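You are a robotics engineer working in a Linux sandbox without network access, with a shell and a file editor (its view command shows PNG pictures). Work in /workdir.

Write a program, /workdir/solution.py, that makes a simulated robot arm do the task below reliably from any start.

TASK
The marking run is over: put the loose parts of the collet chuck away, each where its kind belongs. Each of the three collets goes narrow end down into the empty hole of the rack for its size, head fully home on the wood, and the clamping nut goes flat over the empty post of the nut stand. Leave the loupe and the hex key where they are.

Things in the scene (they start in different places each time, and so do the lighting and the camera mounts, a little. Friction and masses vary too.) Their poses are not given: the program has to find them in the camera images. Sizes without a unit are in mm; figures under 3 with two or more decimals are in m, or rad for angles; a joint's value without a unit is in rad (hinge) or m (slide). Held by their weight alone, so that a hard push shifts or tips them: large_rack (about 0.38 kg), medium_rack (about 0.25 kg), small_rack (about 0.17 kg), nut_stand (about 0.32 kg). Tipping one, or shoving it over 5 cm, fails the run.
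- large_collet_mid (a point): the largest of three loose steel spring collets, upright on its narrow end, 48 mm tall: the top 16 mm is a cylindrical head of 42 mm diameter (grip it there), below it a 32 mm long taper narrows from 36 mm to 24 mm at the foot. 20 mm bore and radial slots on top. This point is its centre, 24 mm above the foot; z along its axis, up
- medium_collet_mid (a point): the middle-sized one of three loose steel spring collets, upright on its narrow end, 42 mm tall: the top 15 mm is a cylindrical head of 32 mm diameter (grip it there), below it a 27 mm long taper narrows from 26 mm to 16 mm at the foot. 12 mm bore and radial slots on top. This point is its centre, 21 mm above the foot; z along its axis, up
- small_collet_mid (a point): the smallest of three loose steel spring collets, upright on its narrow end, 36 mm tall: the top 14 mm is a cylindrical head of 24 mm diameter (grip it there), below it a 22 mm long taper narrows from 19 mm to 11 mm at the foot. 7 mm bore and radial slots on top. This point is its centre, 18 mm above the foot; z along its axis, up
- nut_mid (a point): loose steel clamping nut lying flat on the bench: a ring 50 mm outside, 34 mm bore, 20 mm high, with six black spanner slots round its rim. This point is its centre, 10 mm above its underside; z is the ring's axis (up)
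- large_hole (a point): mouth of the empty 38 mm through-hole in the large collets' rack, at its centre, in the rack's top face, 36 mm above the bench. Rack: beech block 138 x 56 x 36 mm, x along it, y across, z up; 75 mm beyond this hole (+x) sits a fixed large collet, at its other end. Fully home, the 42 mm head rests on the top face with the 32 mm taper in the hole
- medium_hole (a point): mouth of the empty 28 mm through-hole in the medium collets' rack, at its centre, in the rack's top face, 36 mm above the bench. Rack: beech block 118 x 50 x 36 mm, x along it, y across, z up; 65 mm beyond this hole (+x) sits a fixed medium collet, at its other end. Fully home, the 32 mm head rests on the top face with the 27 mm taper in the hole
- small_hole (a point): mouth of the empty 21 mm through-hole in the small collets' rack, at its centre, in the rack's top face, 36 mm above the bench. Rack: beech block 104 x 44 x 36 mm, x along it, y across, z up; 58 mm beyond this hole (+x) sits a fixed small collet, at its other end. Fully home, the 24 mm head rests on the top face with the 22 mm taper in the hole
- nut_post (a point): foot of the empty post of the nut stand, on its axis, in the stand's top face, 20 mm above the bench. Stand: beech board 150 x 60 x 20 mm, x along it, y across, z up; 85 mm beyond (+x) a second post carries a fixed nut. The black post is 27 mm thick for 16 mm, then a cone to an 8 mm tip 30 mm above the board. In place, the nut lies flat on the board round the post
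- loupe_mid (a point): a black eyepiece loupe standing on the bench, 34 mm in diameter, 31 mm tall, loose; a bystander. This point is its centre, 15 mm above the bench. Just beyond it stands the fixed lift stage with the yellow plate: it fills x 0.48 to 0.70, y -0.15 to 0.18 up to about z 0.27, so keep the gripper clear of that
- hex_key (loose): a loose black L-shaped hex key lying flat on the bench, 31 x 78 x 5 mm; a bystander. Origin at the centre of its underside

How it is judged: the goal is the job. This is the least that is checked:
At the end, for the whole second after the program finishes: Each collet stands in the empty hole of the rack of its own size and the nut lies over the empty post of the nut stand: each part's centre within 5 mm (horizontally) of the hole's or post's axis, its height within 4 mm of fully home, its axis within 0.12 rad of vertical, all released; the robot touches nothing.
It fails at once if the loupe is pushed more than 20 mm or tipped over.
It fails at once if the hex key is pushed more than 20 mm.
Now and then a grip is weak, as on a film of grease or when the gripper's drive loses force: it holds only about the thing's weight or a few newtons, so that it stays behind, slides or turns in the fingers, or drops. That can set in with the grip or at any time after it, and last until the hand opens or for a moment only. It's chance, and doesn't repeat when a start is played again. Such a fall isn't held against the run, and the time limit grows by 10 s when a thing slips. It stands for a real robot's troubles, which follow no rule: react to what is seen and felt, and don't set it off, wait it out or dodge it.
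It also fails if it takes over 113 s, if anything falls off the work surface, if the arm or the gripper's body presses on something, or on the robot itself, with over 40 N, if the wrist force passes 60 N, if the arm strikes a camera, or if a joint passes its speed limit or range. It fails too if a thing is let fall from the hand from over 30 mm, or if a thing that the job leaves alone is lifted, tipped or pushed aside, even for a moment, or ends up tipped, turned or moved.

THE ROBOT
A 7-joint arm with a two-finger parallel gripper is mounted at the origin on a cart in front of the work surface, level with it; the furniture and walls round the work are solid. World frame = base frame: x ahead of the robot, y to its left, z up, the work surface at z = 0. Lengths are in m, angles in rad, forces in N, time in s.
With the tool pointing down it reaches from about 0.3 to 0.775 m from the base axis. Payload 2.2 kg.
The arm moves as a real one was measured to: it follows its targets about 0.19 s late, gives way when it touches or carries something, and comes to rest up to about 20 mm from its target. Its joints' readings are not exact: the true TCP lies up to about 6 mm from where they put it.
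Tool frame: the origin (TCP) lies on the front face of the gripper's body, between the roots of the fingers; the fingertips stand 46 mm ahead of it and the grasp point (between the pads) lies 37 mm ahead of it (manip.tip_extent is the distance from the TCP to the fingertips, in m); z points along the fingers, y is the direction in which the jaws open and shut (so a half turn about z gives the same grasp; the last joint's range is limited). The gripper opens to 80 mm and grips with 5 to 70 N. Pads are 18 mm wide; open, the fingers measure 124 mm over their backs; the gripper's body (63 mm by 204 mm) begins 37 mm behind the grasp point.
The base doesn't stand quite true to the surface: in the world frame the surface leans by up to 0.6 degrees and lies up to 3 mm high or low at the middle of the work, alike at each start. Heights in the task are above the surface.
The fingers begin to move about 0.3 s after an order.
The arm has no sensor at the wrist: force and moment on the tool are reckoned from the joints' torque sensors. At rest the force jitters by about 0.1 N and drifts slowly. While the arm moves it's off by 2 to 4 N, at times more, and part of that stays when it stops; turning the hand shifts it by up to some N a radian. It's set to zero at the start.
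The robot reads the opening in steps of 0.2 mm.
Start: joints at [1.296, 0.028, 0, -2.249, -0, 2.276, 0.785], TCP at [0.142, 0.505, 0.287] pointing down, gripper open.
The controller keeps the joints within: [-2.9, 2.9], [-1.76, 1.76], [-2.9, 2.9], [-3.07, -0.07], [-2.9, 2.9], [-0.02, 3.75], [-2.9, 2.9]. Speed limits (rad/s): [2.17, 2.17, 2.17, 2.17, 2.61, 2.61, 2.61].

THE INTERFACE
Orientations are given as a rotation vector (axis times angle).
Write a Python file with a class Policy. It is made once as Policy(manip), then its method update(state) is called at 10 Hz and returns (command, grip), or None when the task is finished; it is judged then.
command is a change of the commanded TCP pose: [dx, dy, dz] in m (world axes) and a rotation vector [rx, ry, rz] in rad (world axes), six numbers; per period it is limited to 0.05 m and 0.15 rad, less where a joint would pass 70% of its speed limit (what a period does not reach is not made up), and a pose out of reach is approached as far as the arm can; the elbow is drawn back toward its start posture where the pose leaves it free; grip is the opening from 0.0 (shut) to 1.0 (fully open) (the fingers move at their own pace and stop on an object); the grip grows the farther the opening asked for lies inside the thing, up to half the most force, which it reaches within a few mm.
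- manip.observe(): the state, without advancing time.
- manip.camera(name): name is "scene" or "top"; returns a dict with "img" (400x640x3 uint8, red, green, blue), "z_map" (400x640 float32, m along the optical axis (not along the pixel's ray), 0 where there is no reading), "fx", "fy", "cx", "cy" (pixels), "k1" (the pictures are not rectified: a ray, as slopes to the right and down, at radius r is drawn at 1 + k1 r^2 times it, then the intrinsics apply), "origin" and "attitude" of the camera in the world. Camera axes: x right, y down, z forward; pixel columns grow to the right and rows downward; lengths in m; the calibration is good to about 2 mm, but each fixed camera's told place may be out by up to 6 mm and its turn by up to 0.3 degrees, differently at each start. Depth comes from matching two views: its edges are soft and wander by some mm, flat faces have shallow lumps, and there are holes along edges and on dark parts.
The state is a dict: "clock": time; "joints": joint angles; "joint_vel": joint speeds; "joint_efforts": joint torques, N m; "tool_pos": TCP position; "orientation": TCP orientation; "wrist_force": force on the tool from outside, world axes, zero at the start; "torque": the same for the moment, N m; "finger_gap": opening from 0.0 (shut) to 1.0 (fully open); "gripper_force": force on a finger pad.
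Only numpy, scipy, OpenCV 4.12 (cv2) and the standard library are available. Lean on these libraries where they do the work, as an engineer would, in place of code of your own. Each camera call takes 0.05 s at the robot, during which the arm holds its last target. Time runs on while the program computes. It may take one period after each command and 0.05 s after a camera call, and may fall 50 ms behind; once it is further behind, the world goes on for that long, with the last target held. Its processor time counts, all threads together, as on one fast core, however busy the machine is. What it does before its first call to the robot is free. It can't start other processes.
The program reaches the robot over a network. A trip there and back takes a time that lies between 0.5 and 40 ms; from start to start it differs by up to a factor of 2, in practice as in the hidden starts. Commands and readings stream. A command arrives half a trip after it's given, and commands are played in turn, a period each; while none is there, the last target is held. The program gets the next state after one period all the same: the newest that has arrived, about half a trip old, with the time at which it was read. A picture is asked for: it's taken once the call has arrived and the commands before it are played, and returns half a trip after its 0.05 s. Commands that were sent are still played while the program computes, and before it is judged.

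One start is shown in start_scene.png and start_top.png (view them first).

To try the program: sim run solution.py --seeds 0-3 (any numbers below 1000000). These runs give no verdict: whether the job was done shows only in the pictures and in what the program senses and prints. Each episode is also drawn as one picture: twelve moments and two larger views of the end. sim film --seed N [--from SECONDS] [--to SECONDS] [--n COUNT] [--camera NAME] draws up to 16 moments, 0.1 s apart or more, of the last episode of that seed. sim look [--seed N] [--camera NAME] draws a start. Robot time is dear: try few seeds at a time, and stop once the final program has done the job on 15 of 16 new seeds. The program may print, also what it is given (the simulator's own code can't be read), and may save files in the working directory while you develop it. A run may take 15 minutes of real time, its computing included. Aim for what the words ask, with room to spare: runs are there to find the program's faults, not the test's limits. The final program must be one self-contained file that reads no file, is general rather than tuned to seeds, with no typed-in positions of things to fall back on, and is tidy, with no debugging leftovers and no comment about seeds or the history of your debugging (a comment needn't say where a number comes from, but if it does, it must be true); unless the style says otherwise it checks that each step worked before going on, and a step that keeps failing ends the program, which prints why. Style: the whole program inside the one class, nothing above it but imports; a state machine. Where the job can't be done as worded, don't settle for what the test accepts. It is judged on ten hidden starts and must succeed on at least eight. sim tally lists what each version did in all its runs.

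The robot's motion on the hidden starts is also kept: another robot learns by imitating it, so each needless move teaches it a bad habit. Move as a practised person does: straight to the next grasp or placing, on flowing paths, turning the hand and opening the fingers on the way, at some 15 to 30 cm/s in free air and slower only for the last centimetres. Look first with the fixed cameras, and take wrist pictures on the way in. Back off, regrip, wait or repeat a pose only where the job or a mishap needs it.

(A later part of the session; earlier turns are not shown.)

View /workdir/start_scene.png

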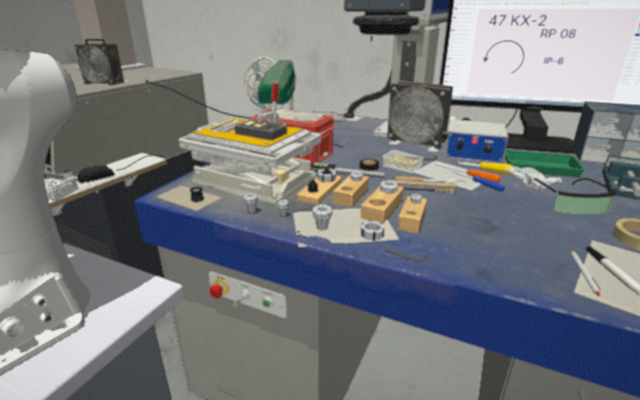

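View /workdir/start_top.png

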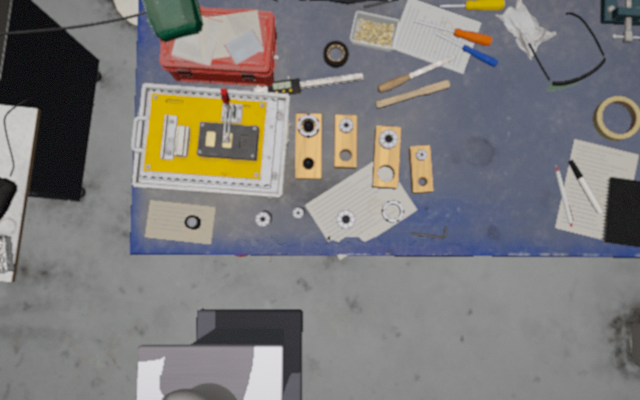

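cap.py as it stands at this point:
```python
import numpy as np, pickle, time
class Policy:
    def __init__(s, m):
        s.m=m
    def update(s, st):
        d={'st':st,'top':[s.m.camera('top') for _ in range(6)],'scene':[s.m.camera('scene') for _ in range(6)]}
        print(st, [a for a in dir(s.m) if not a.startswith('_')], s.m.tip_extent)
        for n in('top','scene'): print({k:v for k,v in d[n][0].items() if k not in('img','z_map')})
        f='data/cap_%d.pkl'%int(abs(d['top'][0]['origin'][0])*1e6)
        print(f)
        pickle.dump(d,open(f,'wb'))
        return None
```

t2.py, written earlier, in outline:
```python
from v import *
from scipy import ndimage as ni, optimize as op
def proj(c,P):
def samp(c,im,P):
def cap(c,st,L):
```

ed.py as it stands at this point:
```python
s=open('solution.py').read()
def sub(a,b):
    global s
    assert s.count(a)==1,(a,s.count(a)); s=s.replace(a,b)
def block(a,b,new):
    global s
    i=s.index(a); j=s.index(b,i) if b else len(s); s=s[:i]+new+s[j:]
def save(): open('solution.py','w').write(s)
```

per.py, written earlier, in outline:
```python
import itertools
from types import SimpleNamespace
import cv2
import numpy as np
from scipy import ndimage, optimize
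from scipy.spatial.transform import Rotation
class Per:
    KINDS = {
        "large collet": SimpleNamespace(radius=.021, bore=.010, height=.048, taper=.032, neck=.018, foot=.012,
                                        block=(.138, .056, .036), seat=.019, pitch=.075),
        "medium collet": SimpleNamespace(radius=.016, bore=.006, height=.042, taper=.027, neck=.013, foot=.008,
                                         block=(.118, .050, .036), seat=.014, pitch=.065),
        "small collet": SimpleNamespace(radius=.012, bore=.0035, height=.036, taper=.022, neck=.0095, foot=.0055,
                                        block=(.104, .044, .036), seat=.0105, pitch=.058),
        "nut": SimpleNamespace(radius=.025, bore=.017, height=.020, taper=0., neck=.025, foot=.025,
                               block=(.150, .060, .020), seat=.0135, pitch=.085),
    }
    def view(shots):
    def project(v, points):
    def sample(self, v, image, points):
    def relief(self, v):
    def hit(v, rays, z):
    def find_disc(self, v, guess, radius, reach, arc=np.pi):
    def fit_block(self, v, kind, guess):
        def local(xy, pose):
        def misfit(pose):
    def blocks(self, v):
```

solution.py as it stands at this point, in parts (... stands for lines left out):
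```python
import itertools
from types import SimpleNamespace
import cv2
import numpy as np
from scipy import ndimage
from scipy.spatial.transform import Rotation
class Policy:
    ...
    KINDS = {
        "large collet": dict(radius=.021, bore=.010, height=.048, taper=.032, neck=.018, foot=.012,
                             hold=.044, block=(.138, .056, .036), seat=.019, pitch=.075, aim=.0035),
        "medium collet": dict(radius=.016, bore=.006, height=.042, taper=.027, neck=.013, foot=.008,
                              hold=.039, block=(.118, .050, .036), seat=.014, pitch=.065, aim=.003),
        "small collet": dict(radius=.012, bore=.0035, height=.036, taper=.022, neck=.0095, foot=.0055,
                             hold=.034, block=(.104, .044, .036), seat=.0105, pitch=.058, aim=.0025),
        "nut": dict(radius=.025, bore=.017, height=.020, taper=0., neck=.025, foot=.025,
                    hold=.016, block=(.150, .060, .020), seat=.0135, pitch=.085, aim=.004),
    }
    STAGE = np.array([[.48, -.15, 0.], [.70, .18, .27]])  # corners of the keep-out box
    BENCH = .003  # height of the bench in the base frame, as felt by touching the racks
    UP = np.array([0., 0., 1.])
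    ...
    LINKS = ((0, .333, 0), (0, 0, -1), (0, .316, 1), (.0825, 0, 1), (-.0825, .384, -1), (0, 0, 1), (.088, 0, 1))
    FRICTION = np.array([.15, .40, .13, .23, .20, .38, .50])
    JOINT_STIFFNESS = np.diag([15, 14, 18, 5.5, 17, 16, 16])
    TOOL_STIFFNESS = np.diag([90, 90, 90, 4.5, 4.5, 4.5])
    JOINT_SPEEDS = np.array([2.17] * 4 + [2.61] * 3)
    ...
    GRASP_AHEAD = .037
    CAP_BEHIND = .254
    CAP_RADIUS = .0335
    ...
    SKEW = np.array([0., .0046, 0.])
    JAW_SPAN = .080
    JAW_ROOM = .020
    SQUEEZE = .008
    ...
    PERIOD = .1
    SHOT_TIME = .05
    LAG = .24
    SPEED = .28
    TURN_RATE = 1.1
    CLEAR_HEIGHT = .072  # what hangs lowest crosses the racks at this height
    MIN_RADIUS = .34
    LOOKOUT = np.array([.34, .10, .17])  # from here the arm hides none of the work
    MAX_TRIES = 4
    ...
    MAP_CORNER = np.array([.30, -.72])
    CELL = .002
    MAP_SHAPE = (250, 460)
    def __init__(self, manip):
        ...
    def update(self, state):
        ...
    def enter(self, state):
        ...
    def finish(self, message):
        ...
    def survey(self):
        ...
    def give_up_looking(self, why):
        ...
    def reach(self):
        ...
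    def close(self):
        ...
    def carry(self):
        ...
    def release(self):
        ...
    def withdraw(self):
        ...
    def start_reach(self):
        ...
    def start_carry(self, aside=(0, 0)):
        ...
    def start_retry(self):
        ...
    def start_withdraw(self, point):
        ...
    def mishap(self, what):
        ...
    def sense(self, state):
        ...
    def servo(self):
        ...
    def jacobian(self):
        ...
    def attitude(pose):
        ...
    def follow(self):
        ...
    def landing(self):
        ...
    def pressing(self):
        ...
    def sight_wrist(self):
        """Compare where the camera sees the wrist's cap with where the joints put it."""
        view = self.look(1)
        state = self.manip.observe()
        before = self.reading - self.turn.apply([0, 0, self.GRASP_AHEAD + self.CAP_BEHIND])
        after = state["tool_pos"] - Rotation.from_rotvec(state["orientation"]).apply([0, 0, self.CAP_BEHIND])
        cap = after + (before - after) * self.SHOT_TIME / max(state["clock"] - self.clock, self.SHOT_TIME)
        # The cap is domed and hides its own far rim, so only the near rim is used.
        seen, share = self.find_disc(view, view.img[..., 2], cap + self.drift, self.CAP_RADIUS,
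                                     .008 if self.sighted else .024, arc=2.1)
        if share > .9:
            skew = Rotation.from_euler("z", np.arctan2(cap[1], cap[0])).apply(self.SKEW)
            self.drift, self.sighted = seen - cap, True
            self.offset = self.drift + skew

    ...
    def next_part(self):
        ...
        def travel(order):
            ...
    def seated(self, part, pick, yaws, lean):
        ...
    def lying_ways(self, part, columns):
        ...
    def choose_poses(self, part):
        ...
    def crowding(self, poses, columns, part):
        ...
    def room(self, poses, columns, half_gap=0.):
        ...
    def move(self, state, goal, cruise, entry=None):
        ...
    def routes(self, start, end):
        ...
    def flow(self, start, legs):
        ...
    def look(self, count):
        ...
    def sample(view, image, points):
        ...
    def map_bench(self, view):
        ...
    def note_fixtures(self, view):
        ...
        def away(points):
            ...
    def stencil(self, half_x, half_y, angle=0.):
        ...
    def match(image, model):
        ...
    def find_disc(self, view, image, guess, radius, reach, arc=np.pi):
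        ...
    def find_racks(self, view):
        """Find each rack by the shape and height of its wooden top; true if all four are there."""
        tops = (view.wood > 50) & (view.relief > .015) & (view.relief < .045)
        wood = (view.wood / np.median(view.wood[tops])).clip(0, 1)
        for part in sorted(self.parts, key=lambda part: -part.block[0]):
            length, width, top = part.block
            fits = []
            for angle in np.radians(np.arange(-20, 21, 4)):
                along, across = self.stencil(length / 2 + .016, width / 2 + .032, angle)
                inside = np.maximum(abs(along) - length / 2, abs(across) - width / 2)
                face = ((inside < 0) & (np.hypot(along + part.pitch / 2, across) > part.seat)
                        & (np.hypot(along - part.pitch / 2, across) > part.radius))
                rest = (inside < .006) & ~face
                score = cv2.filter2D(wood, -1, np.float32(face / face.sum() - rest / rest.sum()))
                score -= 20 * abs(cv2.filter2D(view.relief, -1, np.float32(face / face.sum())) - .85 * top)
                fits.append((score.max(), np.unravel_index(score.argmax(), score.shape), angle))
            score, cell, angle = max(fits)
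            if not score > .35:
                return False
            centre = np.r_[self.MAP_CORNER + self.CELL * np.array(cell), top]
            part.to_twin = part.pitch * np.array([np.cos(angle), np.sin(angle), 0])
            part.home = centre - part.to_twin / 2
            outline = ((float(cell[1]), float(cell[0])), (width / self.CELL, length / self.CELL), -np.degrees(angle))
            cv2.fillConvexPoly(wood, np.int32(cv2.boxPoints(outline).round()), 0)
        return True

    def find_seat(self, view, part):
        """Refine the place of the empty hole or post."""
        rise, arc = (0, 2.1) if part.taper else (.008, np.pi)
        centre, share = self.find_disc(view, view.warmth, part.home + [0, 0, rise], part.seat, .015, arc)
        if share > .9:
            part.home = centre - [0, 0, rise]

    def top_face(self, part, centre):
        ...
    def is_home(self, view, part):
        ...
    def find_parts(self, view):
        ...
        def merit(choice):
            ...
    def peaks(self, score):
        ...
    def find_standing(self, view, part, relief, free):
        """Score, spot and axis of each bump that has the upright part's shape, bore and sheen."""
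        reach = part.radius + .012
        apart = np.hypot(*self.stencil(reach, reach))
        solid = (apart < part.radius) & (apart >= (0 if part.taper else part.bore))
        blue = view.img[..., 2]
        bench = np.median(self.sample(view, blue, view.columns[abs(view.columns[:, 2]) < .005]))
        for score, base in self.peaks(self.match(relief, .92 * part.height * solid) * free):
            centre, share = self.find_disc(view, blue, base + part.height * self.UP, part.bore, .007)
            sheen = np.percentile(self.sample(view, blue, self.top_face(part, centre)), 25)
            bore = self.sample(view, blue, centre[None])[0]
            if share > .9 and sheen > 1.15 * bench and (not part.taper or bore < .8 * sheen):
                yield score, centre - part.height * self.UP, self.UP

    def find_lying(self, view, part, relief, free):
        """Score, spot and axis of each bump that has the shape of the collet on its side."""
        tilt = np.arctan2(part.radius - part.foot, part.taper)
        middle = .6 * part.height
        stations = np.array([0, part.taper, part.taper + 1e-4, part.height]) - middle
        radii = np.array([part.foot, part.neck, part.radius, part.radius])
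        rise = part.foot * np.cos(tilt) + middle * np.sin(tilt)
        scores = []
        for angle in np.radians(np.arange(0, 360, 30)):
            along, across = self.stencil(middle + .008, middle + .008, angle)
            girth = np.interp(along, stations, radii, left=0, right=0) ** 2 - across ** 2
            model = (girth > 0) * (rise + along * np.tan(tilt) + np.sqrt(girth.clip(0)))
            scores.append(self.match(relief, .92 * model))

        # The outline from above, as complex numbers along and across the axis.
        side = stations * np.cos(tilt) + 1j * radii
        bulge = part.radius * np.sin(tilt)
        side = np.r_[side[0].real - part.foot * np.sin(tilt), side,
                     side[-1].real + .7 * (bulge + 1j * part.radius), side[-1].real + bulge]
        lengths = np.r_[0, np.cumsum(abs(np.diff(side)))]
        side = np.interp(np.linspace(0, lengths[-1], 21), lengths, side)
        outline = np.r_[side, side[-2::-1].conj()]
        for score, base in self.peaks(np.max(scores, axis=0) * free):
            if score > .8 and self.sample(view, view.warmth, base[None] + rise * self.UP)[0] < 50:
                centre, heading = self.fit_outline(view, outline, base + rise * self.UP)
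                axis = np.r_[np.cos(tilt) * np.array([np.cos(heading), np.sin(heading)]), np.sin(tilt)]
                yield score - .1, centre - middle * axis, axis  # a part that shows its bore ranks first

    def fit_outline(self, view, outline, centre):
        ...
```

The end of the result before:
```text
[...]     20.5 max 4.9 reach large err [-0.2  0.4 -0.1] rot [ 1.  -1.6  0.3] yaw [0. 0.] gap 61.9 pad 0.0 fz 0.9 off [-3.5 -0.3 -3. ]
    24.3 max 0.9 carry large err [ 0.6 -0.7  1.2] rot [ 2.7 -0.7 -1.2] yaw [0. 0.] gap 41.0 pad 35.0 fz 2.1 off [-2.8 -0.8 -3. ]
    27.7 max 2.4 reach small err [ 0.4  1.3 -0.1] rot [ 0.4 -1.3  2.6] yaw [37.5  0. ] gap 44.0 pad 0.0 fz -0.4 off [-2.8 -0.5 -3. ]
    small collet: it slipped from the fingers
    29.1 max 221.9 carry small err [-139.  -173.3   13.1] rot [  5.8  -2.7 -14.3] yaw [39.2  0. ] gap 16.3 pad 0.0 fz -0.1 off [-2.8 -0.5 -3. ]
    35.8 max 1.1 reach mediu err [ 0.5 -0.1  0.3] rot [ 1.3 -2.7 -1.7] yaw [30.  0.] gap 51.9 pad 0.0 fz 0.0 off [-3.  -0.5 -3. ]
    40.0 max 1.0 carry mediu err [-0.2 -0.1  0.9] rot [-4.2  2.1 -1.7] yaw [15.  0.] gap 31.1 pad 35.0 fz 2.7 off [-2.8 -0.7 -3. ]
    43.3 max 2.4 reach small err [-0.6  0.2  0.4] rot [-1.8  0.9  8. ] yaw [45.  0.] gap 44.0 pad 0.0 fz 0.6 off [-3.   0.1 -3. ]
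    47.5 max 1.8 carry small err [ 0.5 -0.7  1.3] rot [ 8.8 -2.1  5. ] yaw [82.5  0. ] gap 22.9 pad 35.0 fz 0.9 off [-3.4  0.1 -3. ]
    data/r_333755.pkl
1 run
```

```bash
cd /workdir; sim run drop.py --seeds 16 | grep -v 'seen [TF]\|drawn\|survey at' | cut -c1-150
```

```text
seed 16: ran (62.2 s, 1.98 s of it while the program computed)
  peaks (forces smoothed over 0.04 s; joint_speed as a share of its limit): {'wrist_N': 4.15, 'joint_speed': 0.7}
  printed:
    5.3 max 1.2 reach nut err [ 0.6  0.6 -0.6] rot [-0.2 -1.7  0.8] yaw [0. 0.] gap 70.1 pad 0.0 fz 0.5 off [-4.2 -1.4 -3. ]
    9.7 max 1.5 carry nut err [ 0.1 -1.3  1.1] rot [ -4.5   2.7 -13.8] yaw [0. 0.] gap 49.5 pad 35.0 fz 0.4 off [-2.8 -0.5 -3. ]
    13.0 max 5.6 reach large err [ 0.   0.7 -0.1] rot [-0.9 -0.2  2.2] yaw [0. 0.] gap 61.9 pad 0.0 fz 0.5 off [-3.7 -0.2 -3. ]
    16.8 max 1.1 carry large err [ 0.6 -0.8  1.2] rot [ 2.1  0.2 -0.7] yaw [0. 0.] gap 41.0 pad 35.0 fz 0.8 off [-2.8 -0.6 -3. ]
    20.3 max 2.6 reach small err [ 0.2  1.2 -0.2] rot [ 1.  -1.9  1.6] yaw [37.5  0. ] gap 44.0 pad 0.0 fz 1.1 off [-2.9 -0.3 -3. ]
    small collet: it slipped from the fingers
    22.6 max 221.9 carry small err [-46.2 -48.   72.7] rot [ -9.5   6.6 -12.4] yaw [78.1  0. ] gap 17.0 pad 0.0 fz 1.4 off [-2.9 -0.3 -3. ]
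    29.7 max 1.6 reach mediu err [ 0.5 -0.7 -0.8] rot [ 1.3 -2.2  2. ] yaw [45.  0.] gap 51.9 pad 0.0 fz 0.8 off [-2.7 -0.3 -3. ]
    34.2 max 1.2 carry mediu err [ 1.2 -0.6  4.1] rot [-5.9  9.6  1.7] yaw [15.  0.] gap 30.9 pad 35.0 fz 3.7 off [-2.8 -0.9 -3. ]
    37.6 max 1.2 reach small err [0.1 0.8 2.8] rot [ 6.2 -2.8  3. ] yaw [47.7  0. ] gap 44.0 pad 1.0 fz 2.0 off [-2.9  0.3 -3. ]
    42.9 max 1.6 carry small err [ 0.2 -0.8  1. ] rot [ 9.1 -5.8  2.5] yaw [150.   0.] gap 23.3 pad 35.0 fz -0.2 off [-2.6 -0.5 -3. ]
    51.4 max 2.4 reach small err [ 0.5 -0.8 -0.5] rot [-2.8 -1.2 -1.3] yaw [-24.6 -29.4] gap 44.0 pad 0.0 fz 0.0 off [-2.6 -0.5 -3. ]
    57.8 max 5.1 carry small err [-2.5  1.2  2.6] rot [ 2.   6.7 -9. ] yaw [-120.    44.1] gap 23.1 pad 36.0 fz 3.0 off [-2.6 -0.5 -3. ]
    Done: all four parts are seen in their places.
    data/r_333755.pkl
1 run
```

```bash
cd /workdir; awk 'length>120' solution.py; grep -n 'seed\|pickle\|open(' solution.py; python3 -m pyflakes solution.py 2>&1 | head -3; sim run solution.py --seeds 100-107
```

```text
seed 100: ran (36.47 s, 0.67 s of it while the program computed)
  peaks (forces smoothed over 0.04 s; joint_speed as a share of its limit): {'wrist_N': 3.93, 'joint_speed': 0.48}
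  printed:
    Done: all four parts are seen in their places.
seed 101: ran (34.63 s, 0.72 s of it while the program computed)
  peaks (forces smoothed over 0.04 s; joint_speed as a share of its limit): {'wrist_N': 3.63, 'joint_speed': 0.41}
  printed:
    Done: all four parts are seen in their places.
seed 102: ran (35.18 s, 0.66 s of it while the program computed)
  peaks (forces smoothed over 0.04 s; joint_speed as a share of its limit): {'wrist_N': 4.06, 'joint_speed': 0.46}
  printed:
    Done: all four parts are seen in their places.
seed 103: ran (35.53 s, 0.71 s of it while the program computed)
  peaks (forces smoothed over 0.04 s; joint_speed as a share of its limit): {'wrist_N': 7.41, 'joint_speed': 0.47}
  printed:
    Done: all four parts are seen in their places.
seed 104: ran (34.85 s, 0.57 s of it while the program computed)
  peaks (forces smoothed over 0.04 s; joint_speed as a share of its limit): {'wrist_N': 3.76, 'joint_speed': 0.45}
  printed:
    Done: all four parts are seen in their places.
seed 105: ran (35.75 s, 0.56 s of it while the program computed)
  peaks (forces smoothed over 0.04 s; joint_speed as a share of its limit): {'wrist_N': 3.83, 'joint_speed': 0.44}
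  printed:
    Done: all four parts are seen in their places.
seed 106: ran (3.89 s, 1.57 s of it while the program computed)
  peaks (forces smoothed over 0.04 s; joint_speed as a share of its limit): {'wrist_N': 0.06, 'joint_speed': 0.0}
  printed:
    Stopped: the large collet is not seen anywhere it can be picked; the nut is not seen anywhere it can be picked.
seed 107: ran (34.84 s, 0.53 s of it while the program computed)
  peaks (forces smoothed over 0.04 s; joint_speed as a share of its limit): {'wrist_N': 3.68, 'joint_speed': 0.42}
  printed:
    Done: all four parts are seen in their places.
seed 100 drawn, picture: /workdir/pics/film_63_100.png
seed 101 drawn, picture: /workdir/pics/film_63_101.png
seed 102 drawn, picture: /workdir/pics/film_63_102.png
seed 103 drawn, picture: /workdir/pics/film_63_103.png
seed 104 drawn, picture: /workdir/pics/film_63_104.png
seed 105 drawn, picture: /workdir/pics/film_63_105.png
seed 106 drawn, picture: /workdir/pics/film_63_106.png
seed 107 drawn, picture: /workdir/pics/film_63_107.png
8 run
```

```bash
cd /workdir; rm -rf data/old; cat > cap.py <<'E'
import pickle
class Policy:
    def __init__(s, m): s.m=m
    def update(s, st):
        d={'st':st,'top':[s.m.camera('top') for _ in range(3)]}
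        f='data/c_%d.pkl'%int(d['top'][0]['origin'][0]*1e6);print(f);pickle.dump(d,open(f,'wb'))
E
sim run cap.py --seeds 106 | grep data; sim run cap.py --seeds 20-49 | tail -1
cat > chk.py <<'E'
import pickle,glob,numpy as np,cv2,sys
from t2 import proj
s=open('solution.py').read()
s=s.replace("            if share > .9 and sheen","            part.c=getattr(part,'c',[])+[(score,share,sheen/bench,bore/sheen,centre[1])]\n            if share > .9 and sheen").replace("            if not score > .35","            part.sc=score\n            if not score > .35").replace("        if share > .9:\n            part.home","        part.sh=share,np.hypot(*(centre-part.home)[:2])*1e3\n        if share > .9:\n            part.home")
exec(s)
class M:
    tip_extent=.0462
    def camera(s,n): return s.l.pop(0)
T=[]
for f in sorted(glob.glob('data/c_*.pkl')):
    d=pickle.load(open(f,'rb'));m=M();m.l=list(d['top']);p=Policy(m);p.update(d['st'])
    print(f[7:13],'OK ' if p.part else 'BAD','rack %.2f'%min(getattr(a,'sc',0) for a in p.parts),'seat %.2f %.1f'%(min(getattr(a,'sh',[0,0])[0] for a in p.parts),max(getattr(a,'sh',[0,0])[1] for a in p.parts)),*['| %.2f %.2f %.2f %.2f'%min(a.c,key=lambda c:-c[0] if a.spot is None else abs(c[4]-a.spot[1]))[:4] for a in p.parts],'loupe %.2f'%max([c[2] for a in p.parts for c in a.c if c[4]>-.03 and c[1]>.9]+[0]))
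    im=cv2.resize(d['top'][0]['img'][...,::-1],None,fx=1.5,fy=1.5)
    for a,c in zip(p.parts,((0,0,255),(0,255,0),(255,0,0),(0,255,255))):
        if a.spot is not None: u=(proj(d['top'][0],np.array([a.spot+a.height*p.UP,a.home]))*1.5).round().astype(int);cv2.line(im,u[0],u[1],c)
    T.append(im[150:375,375:690])
T+=[0*T[0]]*(-len(T)%6);cv2.imwrite('a.png',np.vstack([np.hstack(T[i:i+6]) for i in range(0,len(T),6)]))
E
python3 chk.py
```

View /workdir/a.png

```text
    data/c_326151.pkl
30 run
326151 BAD rack 0.60 seat 0.00 0.0 | 0.98 1.00 1.09 0.23 | 0.96 1.00 1.45 0.19 | 0.94 1.00 1.40 0.51 | 0.82 0.86 1.41 1.00 loupe 1.05
326213 OK  rack 0.61 seat 1.00 3.0 | 0.95 1.00 1.52 0.29 | 0.97 1.00 1.53 0.23 | 0.95 1.00 1.47 0.56 | 0.82 0.97 1.49 0.97 loupe 1.08
329347 OK  rack 0.54 seat 0.83 3.7 | 0.97 1.00 1.58 0.30 | 0.98 1.00 1.53 0.29 | 0.95 1.00 1.49 0.57 | 0.92 1.00 1.48 0.90 loupe 0.93
330461 OK  rack 0.64 seat 1.00 2.5 | 0.93 1.00 1.59 0.39 | 0.98 1.00 1.43 0.39 | 0.98 1.00 1.51 0.64 | 0.74 0.94 1.45 0.97 loupe 1.04
330755 OK  rack 0.63 seat 1.00 3.3 | 0.98 1.00 1.53 0.33 | 0.98 1.00 1.52 0.33 | 0.96 1.00 1.48 0.64 | 0.87 1.00 1.46 0.93 loupe 0.00
330935 OK  rack 0.53 seat 1.00 2.9 | 0.96 1.00 1.68 0.40 | 0.97 1.00 1.63 0.33 | 0.96 1.00 1.62 0.58 | 0.83 1.00 1.60 0.89 loupe 0.97
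331156 OK  rack 0.65 seat 1.00 5.0 | 0.96 1.00 1.59 0.31 | 0.96 1.00 1.56 0.30 | 0.97 1.00 1.56 0.65 | 0.84 1.00 1.56 0.87 loupe 0.79
332911 OK  rack 0.63 seat 1.00 3.6 | 0.97 1.00 1.56 0.41 | 0.93 1.00 1.49 0.38 | 0.97 1.00 1.47 0.62 | 0.89 1.00 1.44 0.70 loupe 0.82
338751 OK  rack 0.63 seat 1.00 5.3 | 0.98 1.00 1.57 0.43 | 0.96 1.00 1.51 0.40 | 0.96 1.00 1.48 0.64 | 0.82 1.00 1.48 0.95 loupe 0.99
339263 OK  rack 0.62 seat 1.00 4.7 | 0.96 1.00 1.64 0.42 | 0.97 1.00 1.56 0.45 | 0.96 1.00 1.52 0.64 | 0.87 1.00 1.50 0.93 loupe 1.03
340867 OK  rack 0.65 seat 1.00 4.1 | 0.96 1.00 1.49 0.39 | 0.97 1.00 1.45 0.37 | 0.97 1.00 1.43 0.56 | 0.84 1.00 1.37 0.73 loupe 0.74
341666 OK  rack 0.60 seat 1.00 2.7 | 0.96 1.00 1.45 0.31 | 0.97 1.00 1.41 0.31 | 0.97 1.00 1.36 0.64 | 0.84 0.97 1.38 1.01 loupe 1.10
342892 OK  rack 0.60 seat 1.00 3.3 | 0.98 1.00 1.43 0.36 | 0.98 1.00 1.43 0.32 | 0.96 1.00 1.37 0.59 | 0.85 1.00 1.37 0.67 loupe 0.83
343182 OK  rack 0.55 seat 1.00 5.1 | 0.98 1.00 1.59 0.18 | 0.93 1.00 1.54 0.18 | 0.98 1.00 1.51 0.57 | 0.87 0.94 1.48 1.00 loupe 1.09
345126 OK  rack 0.64 seat 1.00 3.1 | 0.96 1.00 1.70 0.28 | 0.98 1.00 1.63 0.31 | 0.98 1.00 1.55 0.59 | 0.86 1.00 1.56 0.59 loupe 0.00
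348316 OK  rack 0.64 seat 1.00 2.3 | 0.98 1.00 1.56 0.25 | 0.98 1.00 1.57 0.27 | 0.97 1.00 1.52 0.59 | 0.91 1.00 1.47 0.66 loupe 0.98
348815 OK  rack 0.63 seat 1.00 3.1 | 0.97 1.00 1.61 0.33 | 0.95 1.00 1.58 0.33 | 0.97 1.00 1.51 0.65 | 0.85 1.00 1.50 0.90 loupe 1.01
349193 OK  rack 0.55 seat 1.00 2.3 | 0.96 1.00 1.44 0.21 | 0.96 1.00 1.40 0.22 | 0.98 1.00 1.38 0.57 | 0.80 1.00 1.34 0.50 loupe 1.11
352662 OK  rack 0.64 seat 1.00 3.8 | 0.92 1.00 1.60 0.30 | 0.98 1.00 1.58 0.28 | 0.97 1.00 1.53 0.60 | 0.83 1.00 1.47 0.68 loupe 1.01
353785 OK  rack 0.62 seat 1.00 4.6 | 0.98 1.00 1.50 0.30 | 0.97 1.00 1.45 0.31 | 0.98 1.00 1.42 0.60 | 0.81 1.00 1.39 0.87 loupe 0.72
354785 OK  rack 0.65 seat 1.00 2.1 | 0.95 1.00 1.51 0.40 | 0.98 1.00 1.36 0.38 | 0.95 1.00 1.39 0.66 | 0.81 1.00 1.41 0.68 loupe 1.04
358264 OK  rack 0.58 seat 0.92 4.8 | 0.98 1.00 1.46 0.42 | 0.95 1.00 1.44 0.33 | 0.98 1.00 1.41 0.60 | 0.75 1.00 1.42 0.71 loupe 0.73
358916 BAD rack 0.65 seat 0.00 0.0 | 0.97 1.00 1.42 0.42 | 0.98 1.00 1.39 0.39 | 0.98 1.00 1.34 0.65 | 0.88 0.53 1.33 1.03 loupe 1.02
359466 OK  rack 0.62 seat 1.00 4.0 | 0.97 1.00 1.72 0.26 | 0.97 1.00 1.66 0.27 | 0.97 1.00 1.64 0.59 | 0.73 1.00 1.57 0.64 loupe 0.90
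360133 OK  rack 0.53 seat 1.00 3.5 | 0.97 1.00 1.52 0.38 | 0.96 1.00 1.49 0.37 | 0.96 1.00 1.47 0.63 | 0.71 0.94 1.44 0.96 loupe 1.05
360783 OK  rack 0.54 seat 0.92 2.6 | 0.97 1.00 1.36 0.24 | 0.94 1.00 1.32 0.22 | 0.97 1.00 1.31 0.59 | 0.87 1.00 1.28 0.80 loupe 0.76
361991 OK  rack 0.61 seat 1.00 4.7 | 0.96 1.00 1.38 0.25 | 0.97 1.00 1.48 0.21 | 0.97 1.00 1.38 0.59 | 0.71 1.00 1.40 0.68 loupe 0.92
362305 OK  rack 0.57 seat 0.86 5.0 | 0.99 1.00 1.61 0.33 | 0.97 1.00 1.56 0.29 | 0.95 1.00 1.54 0.65 | 0.88 1.00 1.53 0.66 loupe 0.93
363417 OK  rack 0.55 seat 0.97 2.4 | 0.94 1.00 1.53 0.40 | 0.95 1.00 1.47 0.39 | 0.98 1.00 1.44 0.62 | 0.80 0.92 1.45 0.99 loupe 1.03
364323 OK  rack 0.60 seat 1.00 4.0 | 0.97 1.00 1.44 0.27 | 0.98 1.00 1.44 0.32 | 0.98 1.00 1.40 0.61 | 0.86 1.00 1.40 0.72 loupe 0.95
366297 OK  rack 0.55 seat 1.00 3.3 | 0.98 1.00 1.52 0.36 | 0.98 1.00 1.54 0.22 | 0.95 1.00 1.55 0.59 | 0.88 1.00 1.51 0.52 loupe 0.00
```

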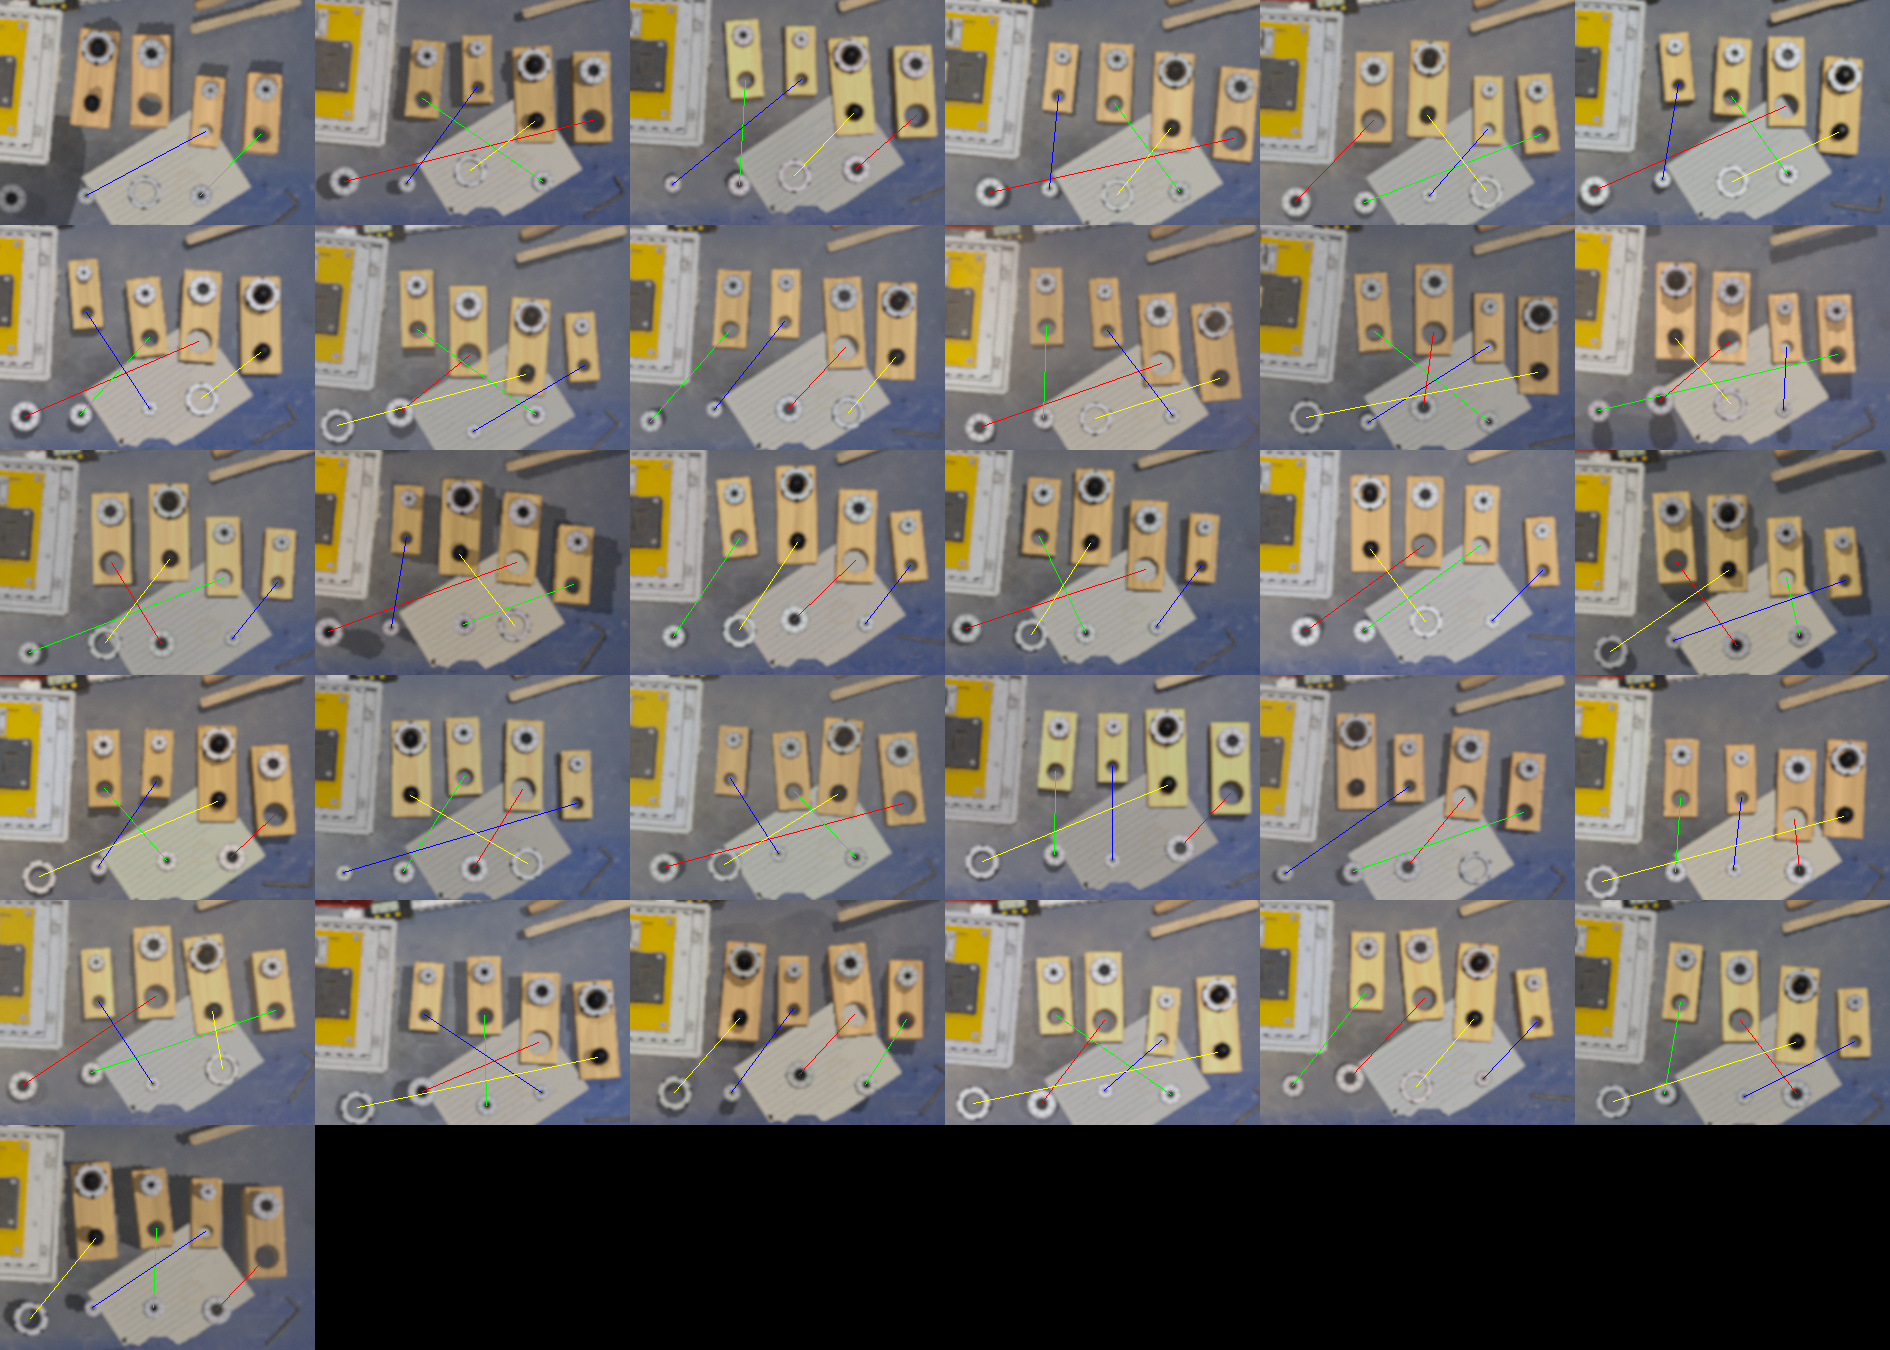

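```bash
cd /workdir; python3 - <<'E'
from ed import *
block("        blue = view.img[..., 2]\n        bench","    def find_lying",'''        blue = view.img[..., 2]
        # Paper seen through the nut can be as bright as the steel, but it is less blue.
        images = [blue] if part.taper else [blue, blue - view.img[..., 1] + 80]
        for score, base in self.peaks(self.match(relief, .92 * part.height * solid) * free):
            centre, share = max((self.find_disc(view, image, base + part.height * self.UP, part.bore, .007)
                                 for image in images), key=lambda disc: disc[1])
            dim, bright = np.percentile(self.sample(view, blue, self.top_face(part, centre)), (3, 90))
            bore = self.sample(view, blue, centre[None])[0]
            if share > .8 and (not part.taper or dim > .5 * bright and bore < .9 * dim):
                yield score, centre - part.height * self.UP, self.UP

''')
sub("shape, bore and sheen","shape, and shows its bore\n        in an evenly bright top")
save()
s=open('chk.py').read()
s=s.replace('if share > .9 and sheen','if share > .8 and (not').replace("sheen/bench,bore/sheen","dim/bright,bore/dim").replace("'loupe %.2f'%max([c[2] for a in p.parts for c in a.c if c[4]>-.03 and c[1]>.9]+[0])","'loupe',[(a.name[0],*np.round(c[:4],2).tolist()) for a in p.parts for c in a.c if c[4]>-.03 and c[1]>.8 and (c[2]>.4 or not a.taper)],X")
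s=s.replace("    print(f[7:13]","""    import per;q=per.Per();v=q.view(d['top']);v.origin=v.origin-[0,0,.003];q.relief(v);X=[]
    for a in p.parts:
        x,r=q.fit_block(v,q.KINDS[a.name],np.r_[(a.home+a.to_twin/2)[:2],np.arctan2(a.to_twin[1],a.to_twin[0])]);e=(a.home[:2]-x[:2]+a.pitch/2*np.r_[np.cos(x[2]),np.sin(x[2])])*1e3
        if np.hypot(*e)>2.2 or a.sh[0]<.95: X.append((a.name[0],round(float(a.sh[0]),2),e.round(1).tolist()))
    print(f[7:13]""").replace("exec(s)","exec(s.replace('if share > .9:\\n            part.home','if share > .7:\\n            part.home'))")
open('chk.py','w').write(s)
E
python3 chk.py
```

```text
326151 OK  rack 0.60 seat 0.94 4.4 | 0.98 1.00 0.91 0.24 | 0.96 1.00 0.91 0.20 | 0.94 1.00 0.94 0.52 | 0.82 1.00 0.78 1.17 loupe [('m', 0.84, 0.94, 0.42, 0.97), ('s', 0.77, 0.97, 0.45, 0.92)] [('m', 0.94, [0.4, -0.4])]
326213 OK  rack 0.61 seat 1.00 3.0 | 0.95 1.00 0.92 0.30 | 0.97 1.00 0.91 0.24 | 0.95 1.00 0.91 0.59 | 0.82 1.00 0.76 1.15 loupe [('m', 0.87, 0.94, 0.48, 0.96), ('s', 0.87, 1.0, 0.5, 0.87)] []
329347 OK  rack 0.54 seat 0.83 3.7 | 0.97 1.00 0.90 0.31 | 0.98 1.00 0.88 0.31 | 0.95 1.00 0.93 0.58 | 0.92 1.00 0.82 1.01 loupe [('m', 0.89, 1.0, 0.48, 0.86), ('s', 0.93, 0.94, 0.43, 1.01)] [('m', 0.83, [0.6, 0.1]), ('s', 0.94, [-0.3, 0.1])]
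330461 OK  rack 0.64 seat 1.00 2.5 | 0.93 1.00 0.91 0.41 | 0.98 1.00 0.93 0.40 | 0.98 1.00 0.92 0.65 | 0.74 0.94 0.82 1.10 loupe [('m', 0.84, 0.94, 0.5, 0.99), ('s', 0.83, 1.0, 0.5, 0.92)] []
330755 OK  rack 0.63 seat 1.00 3.3 | 0.98 1.00 0.91 0.34 | 0.98 1.00 0.92 0.34 | 0.96 1.00 0.93 0.65 | 0.87 1.00 0.79 1.09 loupe [] [('s', 1.0, [-1.6, 1.5])]
330935 OK  rack 0.53 seat 1.00 2.9 | 0.96 1.00 0.93 0.41 | 0.97 1.00 0.91 0.34 | 0.96 1.00 0.92 0.60 | 0.83 1.00 0.82 1.01 loupe [('m', 0.87, 0.94, 0.47, 0.78)] [('l', 1.0, [-1.7, 1.4])]
331156 OK  rack 0.65 seat 1.00 5.0 | 0.96 1.00 0.92 0.32 | 0.96 1.00 0.91 0.31 | 0.97 1.00 0.93 0.67 | 0.84 1.00 0.82 0.99 loupe [('m', 0.84, 0.89, 0.43, 0.98), ('s', 0.82, 0.97, 0.43, 1.01)] []
332911 OK  rack 0.63 seat 1.00 3.6 | 0.97 1.00 0.92 0.43 | 0.93 1.00 0.92 0.39 | 0.97 1.00 0.93 0.64 | 0.89 1.00 0.77 0.83 loupe [('m', 0.89, 0.89, 0.5, 1.01), ('s', 0.93, 0.92, 0.54, 1.0)] []
338751 OK  rack 0.63 seat 1.00 5.3 | 0.98 1.00 0.92 0.44 | 0.96 1.00 0.92 0.42 | 0.96 1.00 0.91 0.67 | 0.82 1.00 0.78 1.12 loupe [('m', 0.81, 0.92, 0.48, 0.85), ('s', 0.8, 0.92, 0.46, 1.09)] []
339263 OK  rack 0.62 seat 1.00 4.7 | 0.96 1.00 0.89 0.43 | 0.97 1.00 0.89 0.48 | 0.96 1.00 0.93 0.66 | 0.87 1.00 0.82 1.04 loupe [('m', 0.9, 0.92, 0.44, 0.99), ('s', 0.91, 0.94, 0.47, 0.95)] []
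340867 OK  rack 0.65 seat 1.00 4.1 | 0.96 1.00 0.91 0.41 | 0.97 1.00 0.92 0.38 | 0.97 1.00 0.92 0.58 | 0.84 1.00 0.78 0.84 loupe [('m', 0.89, 0.83, 0.49, 1.0)] []
341666 OK  rack 0.60 seat 1.00 2.7 | 0.96 1.00 0.91 0.33 | 0.97 1.00 0.89 0.33 | 0.97 1.00 0.92 0.66 | 0.84 1.00 0.80 1.17 loupe [('m', 0.91, 0.92, 0.52, 0.92), ('s', 0.93, 0.94, 0.54, 0.94)] []
342892 OK  rack 0.60 seat 1.00 3.3 | 0.98 1.00 0.91 0.37 | 0.98 1.00 0.93 0.33 | 0.96 1.00 0.92 0.61 | 0.85 1.00 0.76 0.80 loupe [('m', 0.91, 0.89, 0.4, 1.04), ('s', 0.91, 0.92, 0.46, 1.09)] []
343182 OK  rack 0.55 seat 1.00 5.1 | 0.98 1.00 0.92 0.19 | 0.93 1.00 0.90 0.19 | 0.98 1.00 0.93 0.59 | 0.87 1.00 0.75 1.20 loupe [('m', 0.9, 0.97, 0.51, 0.81), ('s', 0.96, 0.97, 0.46, 0.97)] []
345126 OK  rack 0.64 seat 1.00 3.1 | 0.96 1.00 0.91 0.30 | 0.98 1.00 0.91 0.32 | 0.98 1.00 0.89 0.62 | 0.86 1.00 0.81 0.67 loupe [('m', 0.83, 0.89, 0.4, 0.97), ('s', 0.81, 0.83, 0.41, 1.1)] []
348316 OK  rack 0.64 seat 1.00 2.3 | 0.98 1.00 0.92 0.26 | 0.98 1.00 0.91 0.28 | 0.97 1.00 0.95 0.60 | 0.91 1.00 0.75 0.80 loupe [('s', 0.87, 1.0, 0.43, 1.0)] []
348815 OK  rack 0.63 seat 1.00 3.1 | 0.97 1.00 0.92 0.34 | 0.95 1.00 0.93 0.34 | 0.97 1.00 0.94 0.67 | 0.85 1.00 0.83 1.01 loupe [('s', 0.85, 0.89, 0.43, 1.12)] []
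349193 OK  rack 0.55 seat 1.00 2.3 | 0.96 1.00 0.93 0.22 | 0.96 1.00 0.92 0.23 | 0.98 1.00 0.93 0.59 | 0.80 1.00 0.73 0.61 loupe [('m', 0.86, 0.92, 0.43, 0.92), ('s', 0.85, 0.97, 0.46, 0.94)] []
352662 OK  rack 0.64 seat 1.00 3.8 | 0.92 1.00 0.93 0.31 | 0.98 1.00 0.91 0.29 | 0.97 1.00 0.94 0.62 | 0.83 1.00 0.75 0.83 loupe [('s', 0.9, 0.97, 0.41, 1.03)] []
353785 OK  rack 0.62 seat 1.00 4.6 | 0.98 1.00 0.93 0.31 | 0.97 1.00 0.91 0.32 | 0.98 1.00 0.93 0.62 | 0.81 1.00 0.82 0.98 loupe [('s', 0.85, 0.97, 0.45, 1.0)] []
354785 OK  rack 0.65 seat 1.00 2.1 | 0.95 1.00 0.92 0.41 | 0.98 1.00 0.92 0.40 | 0.95 1.00 0.93 0.67 | 0.81 1.00 0.79 0.79 loupe [('m', 0.9, 0.92, 0.54, 0.86), ('s', 0.89, 0.92, 0.5, 1.02)] []
358264 OK  rack 0.58 seat 0.92 4.8 | 0.98 1.00 0.93 0.43 | 0.95 1.00 0.91 0.35 | 0.98 1.00 0.94 0.62 | 0.75 1.00 0.81 0.81 loupe [('m', 0.88, 0.89, 0.46, 0.91), ('s', 0.87, 1.0, 0.46, 0.99)] [('s', 0.92, [-0.4, 0.5])]
358916 OK  rack 0.65 seat 1.00 3.6 | 0.97 1.00 0.93 0.43 | 0.98 1.00 0.93 0.40 | 0.98 1.00 0.94 0.66 | 0.88 0.97 0.78 1.21 loupe [('m', 0.87, 0.94, 0.53, 0.96)] []
359466 OK  rack 0.62 seat 1.00 4.0 | 0.97 1.00 0.92 0.27 | 0.97 1.00 0.91 0.28 | 0.97 1.00 0.93 0.62 | 0.73 1.00 0.76 0.77 loupe [('s', 0.86, 0.97, 0.44, 0.98)] []
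360133 OK  rack 0.53 seat 1.00 3.5 | 0.97 1.00 0.91 0.40 | 0.96 1.00 0.91 0.38 | 0.96 1.00 0.94 0.64 | 0.71 0.94 0.79 1.13 loupe [('m', 0.82, 0.92, 0.53, 0.91), ('s', 0.86, 1.0, 0.55, 0.91)] []
360783 OK  rack 0.54 seat 0.92 2.6 | 0.97 1.00 0.94 0.24 | 0.94 1.00 0.91 0.23 | 0.97 1.00 0.92 0.61 | 0.87 1.00 0.75 0.98 loupe [] [('s', 0.92, [0.7, 0.4])]
361991 OK  rack 0.61 seat 1.00 4.7 | 0.96 1.00 0.90 0.26 | 0.97 1.00 0.92 0.22 | 0.97 1.00 0.92 0.60 | 0.71 1.00 0.72 0.86 loupe [('m', 0.86, 0.89, 0.44, 0.87)] []
362305 OK  rack 0.57 seat 0.86 5.0 | 0.99 1.00 0.92 0.35 | 0.97 1.00 0.92 0.30 | 0.95 1.00 0.94 0.67 | 0.88 1.00 0.80 0.76 loupe [('m', 0.87, 0.97, 0.46, 0.97), ('s', 0.84, 0.97, 0.45, 0.9)] [('n', 0.86, [-0.6, -0.2])]
363417 OK  rack 0.55 seat 0.97 2.4 | 0.94 1.00 0.92 0.42 | 0.95 1.00 0.92 0.40 | 0.98 1.00 0.94 0.64 | 0.80 0.92 0.82 1.13 loupe [('m', 0.85, 0.92, 0.43, 0.9), ('s', 0.81, 0.97, 0.45, 1.02)] []
364323 OK  rack 0.60 seat 1.00 4.0 | 0.97 1.00 0.91 0.29 | 0.98 1.00 0.91 0.33 | 0.98 1.00 0.92 0.63 | 0.86 1.00 0.79 0.84 loupe [('m', 0.83, 0.92, 0.44, 0.86), ('s', 0.88, 0.97, 0.42, 1.04)] []
366297 OK  rack 0.55 seat 1.00 3.3 | 0.98 1.00 0.91 0.38 | 0.98 1.00 0.91 0.23 | 0.95 1.00 0.94 0.60 | 0.88 1.00 0.74 0.63 loupe [] []
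```

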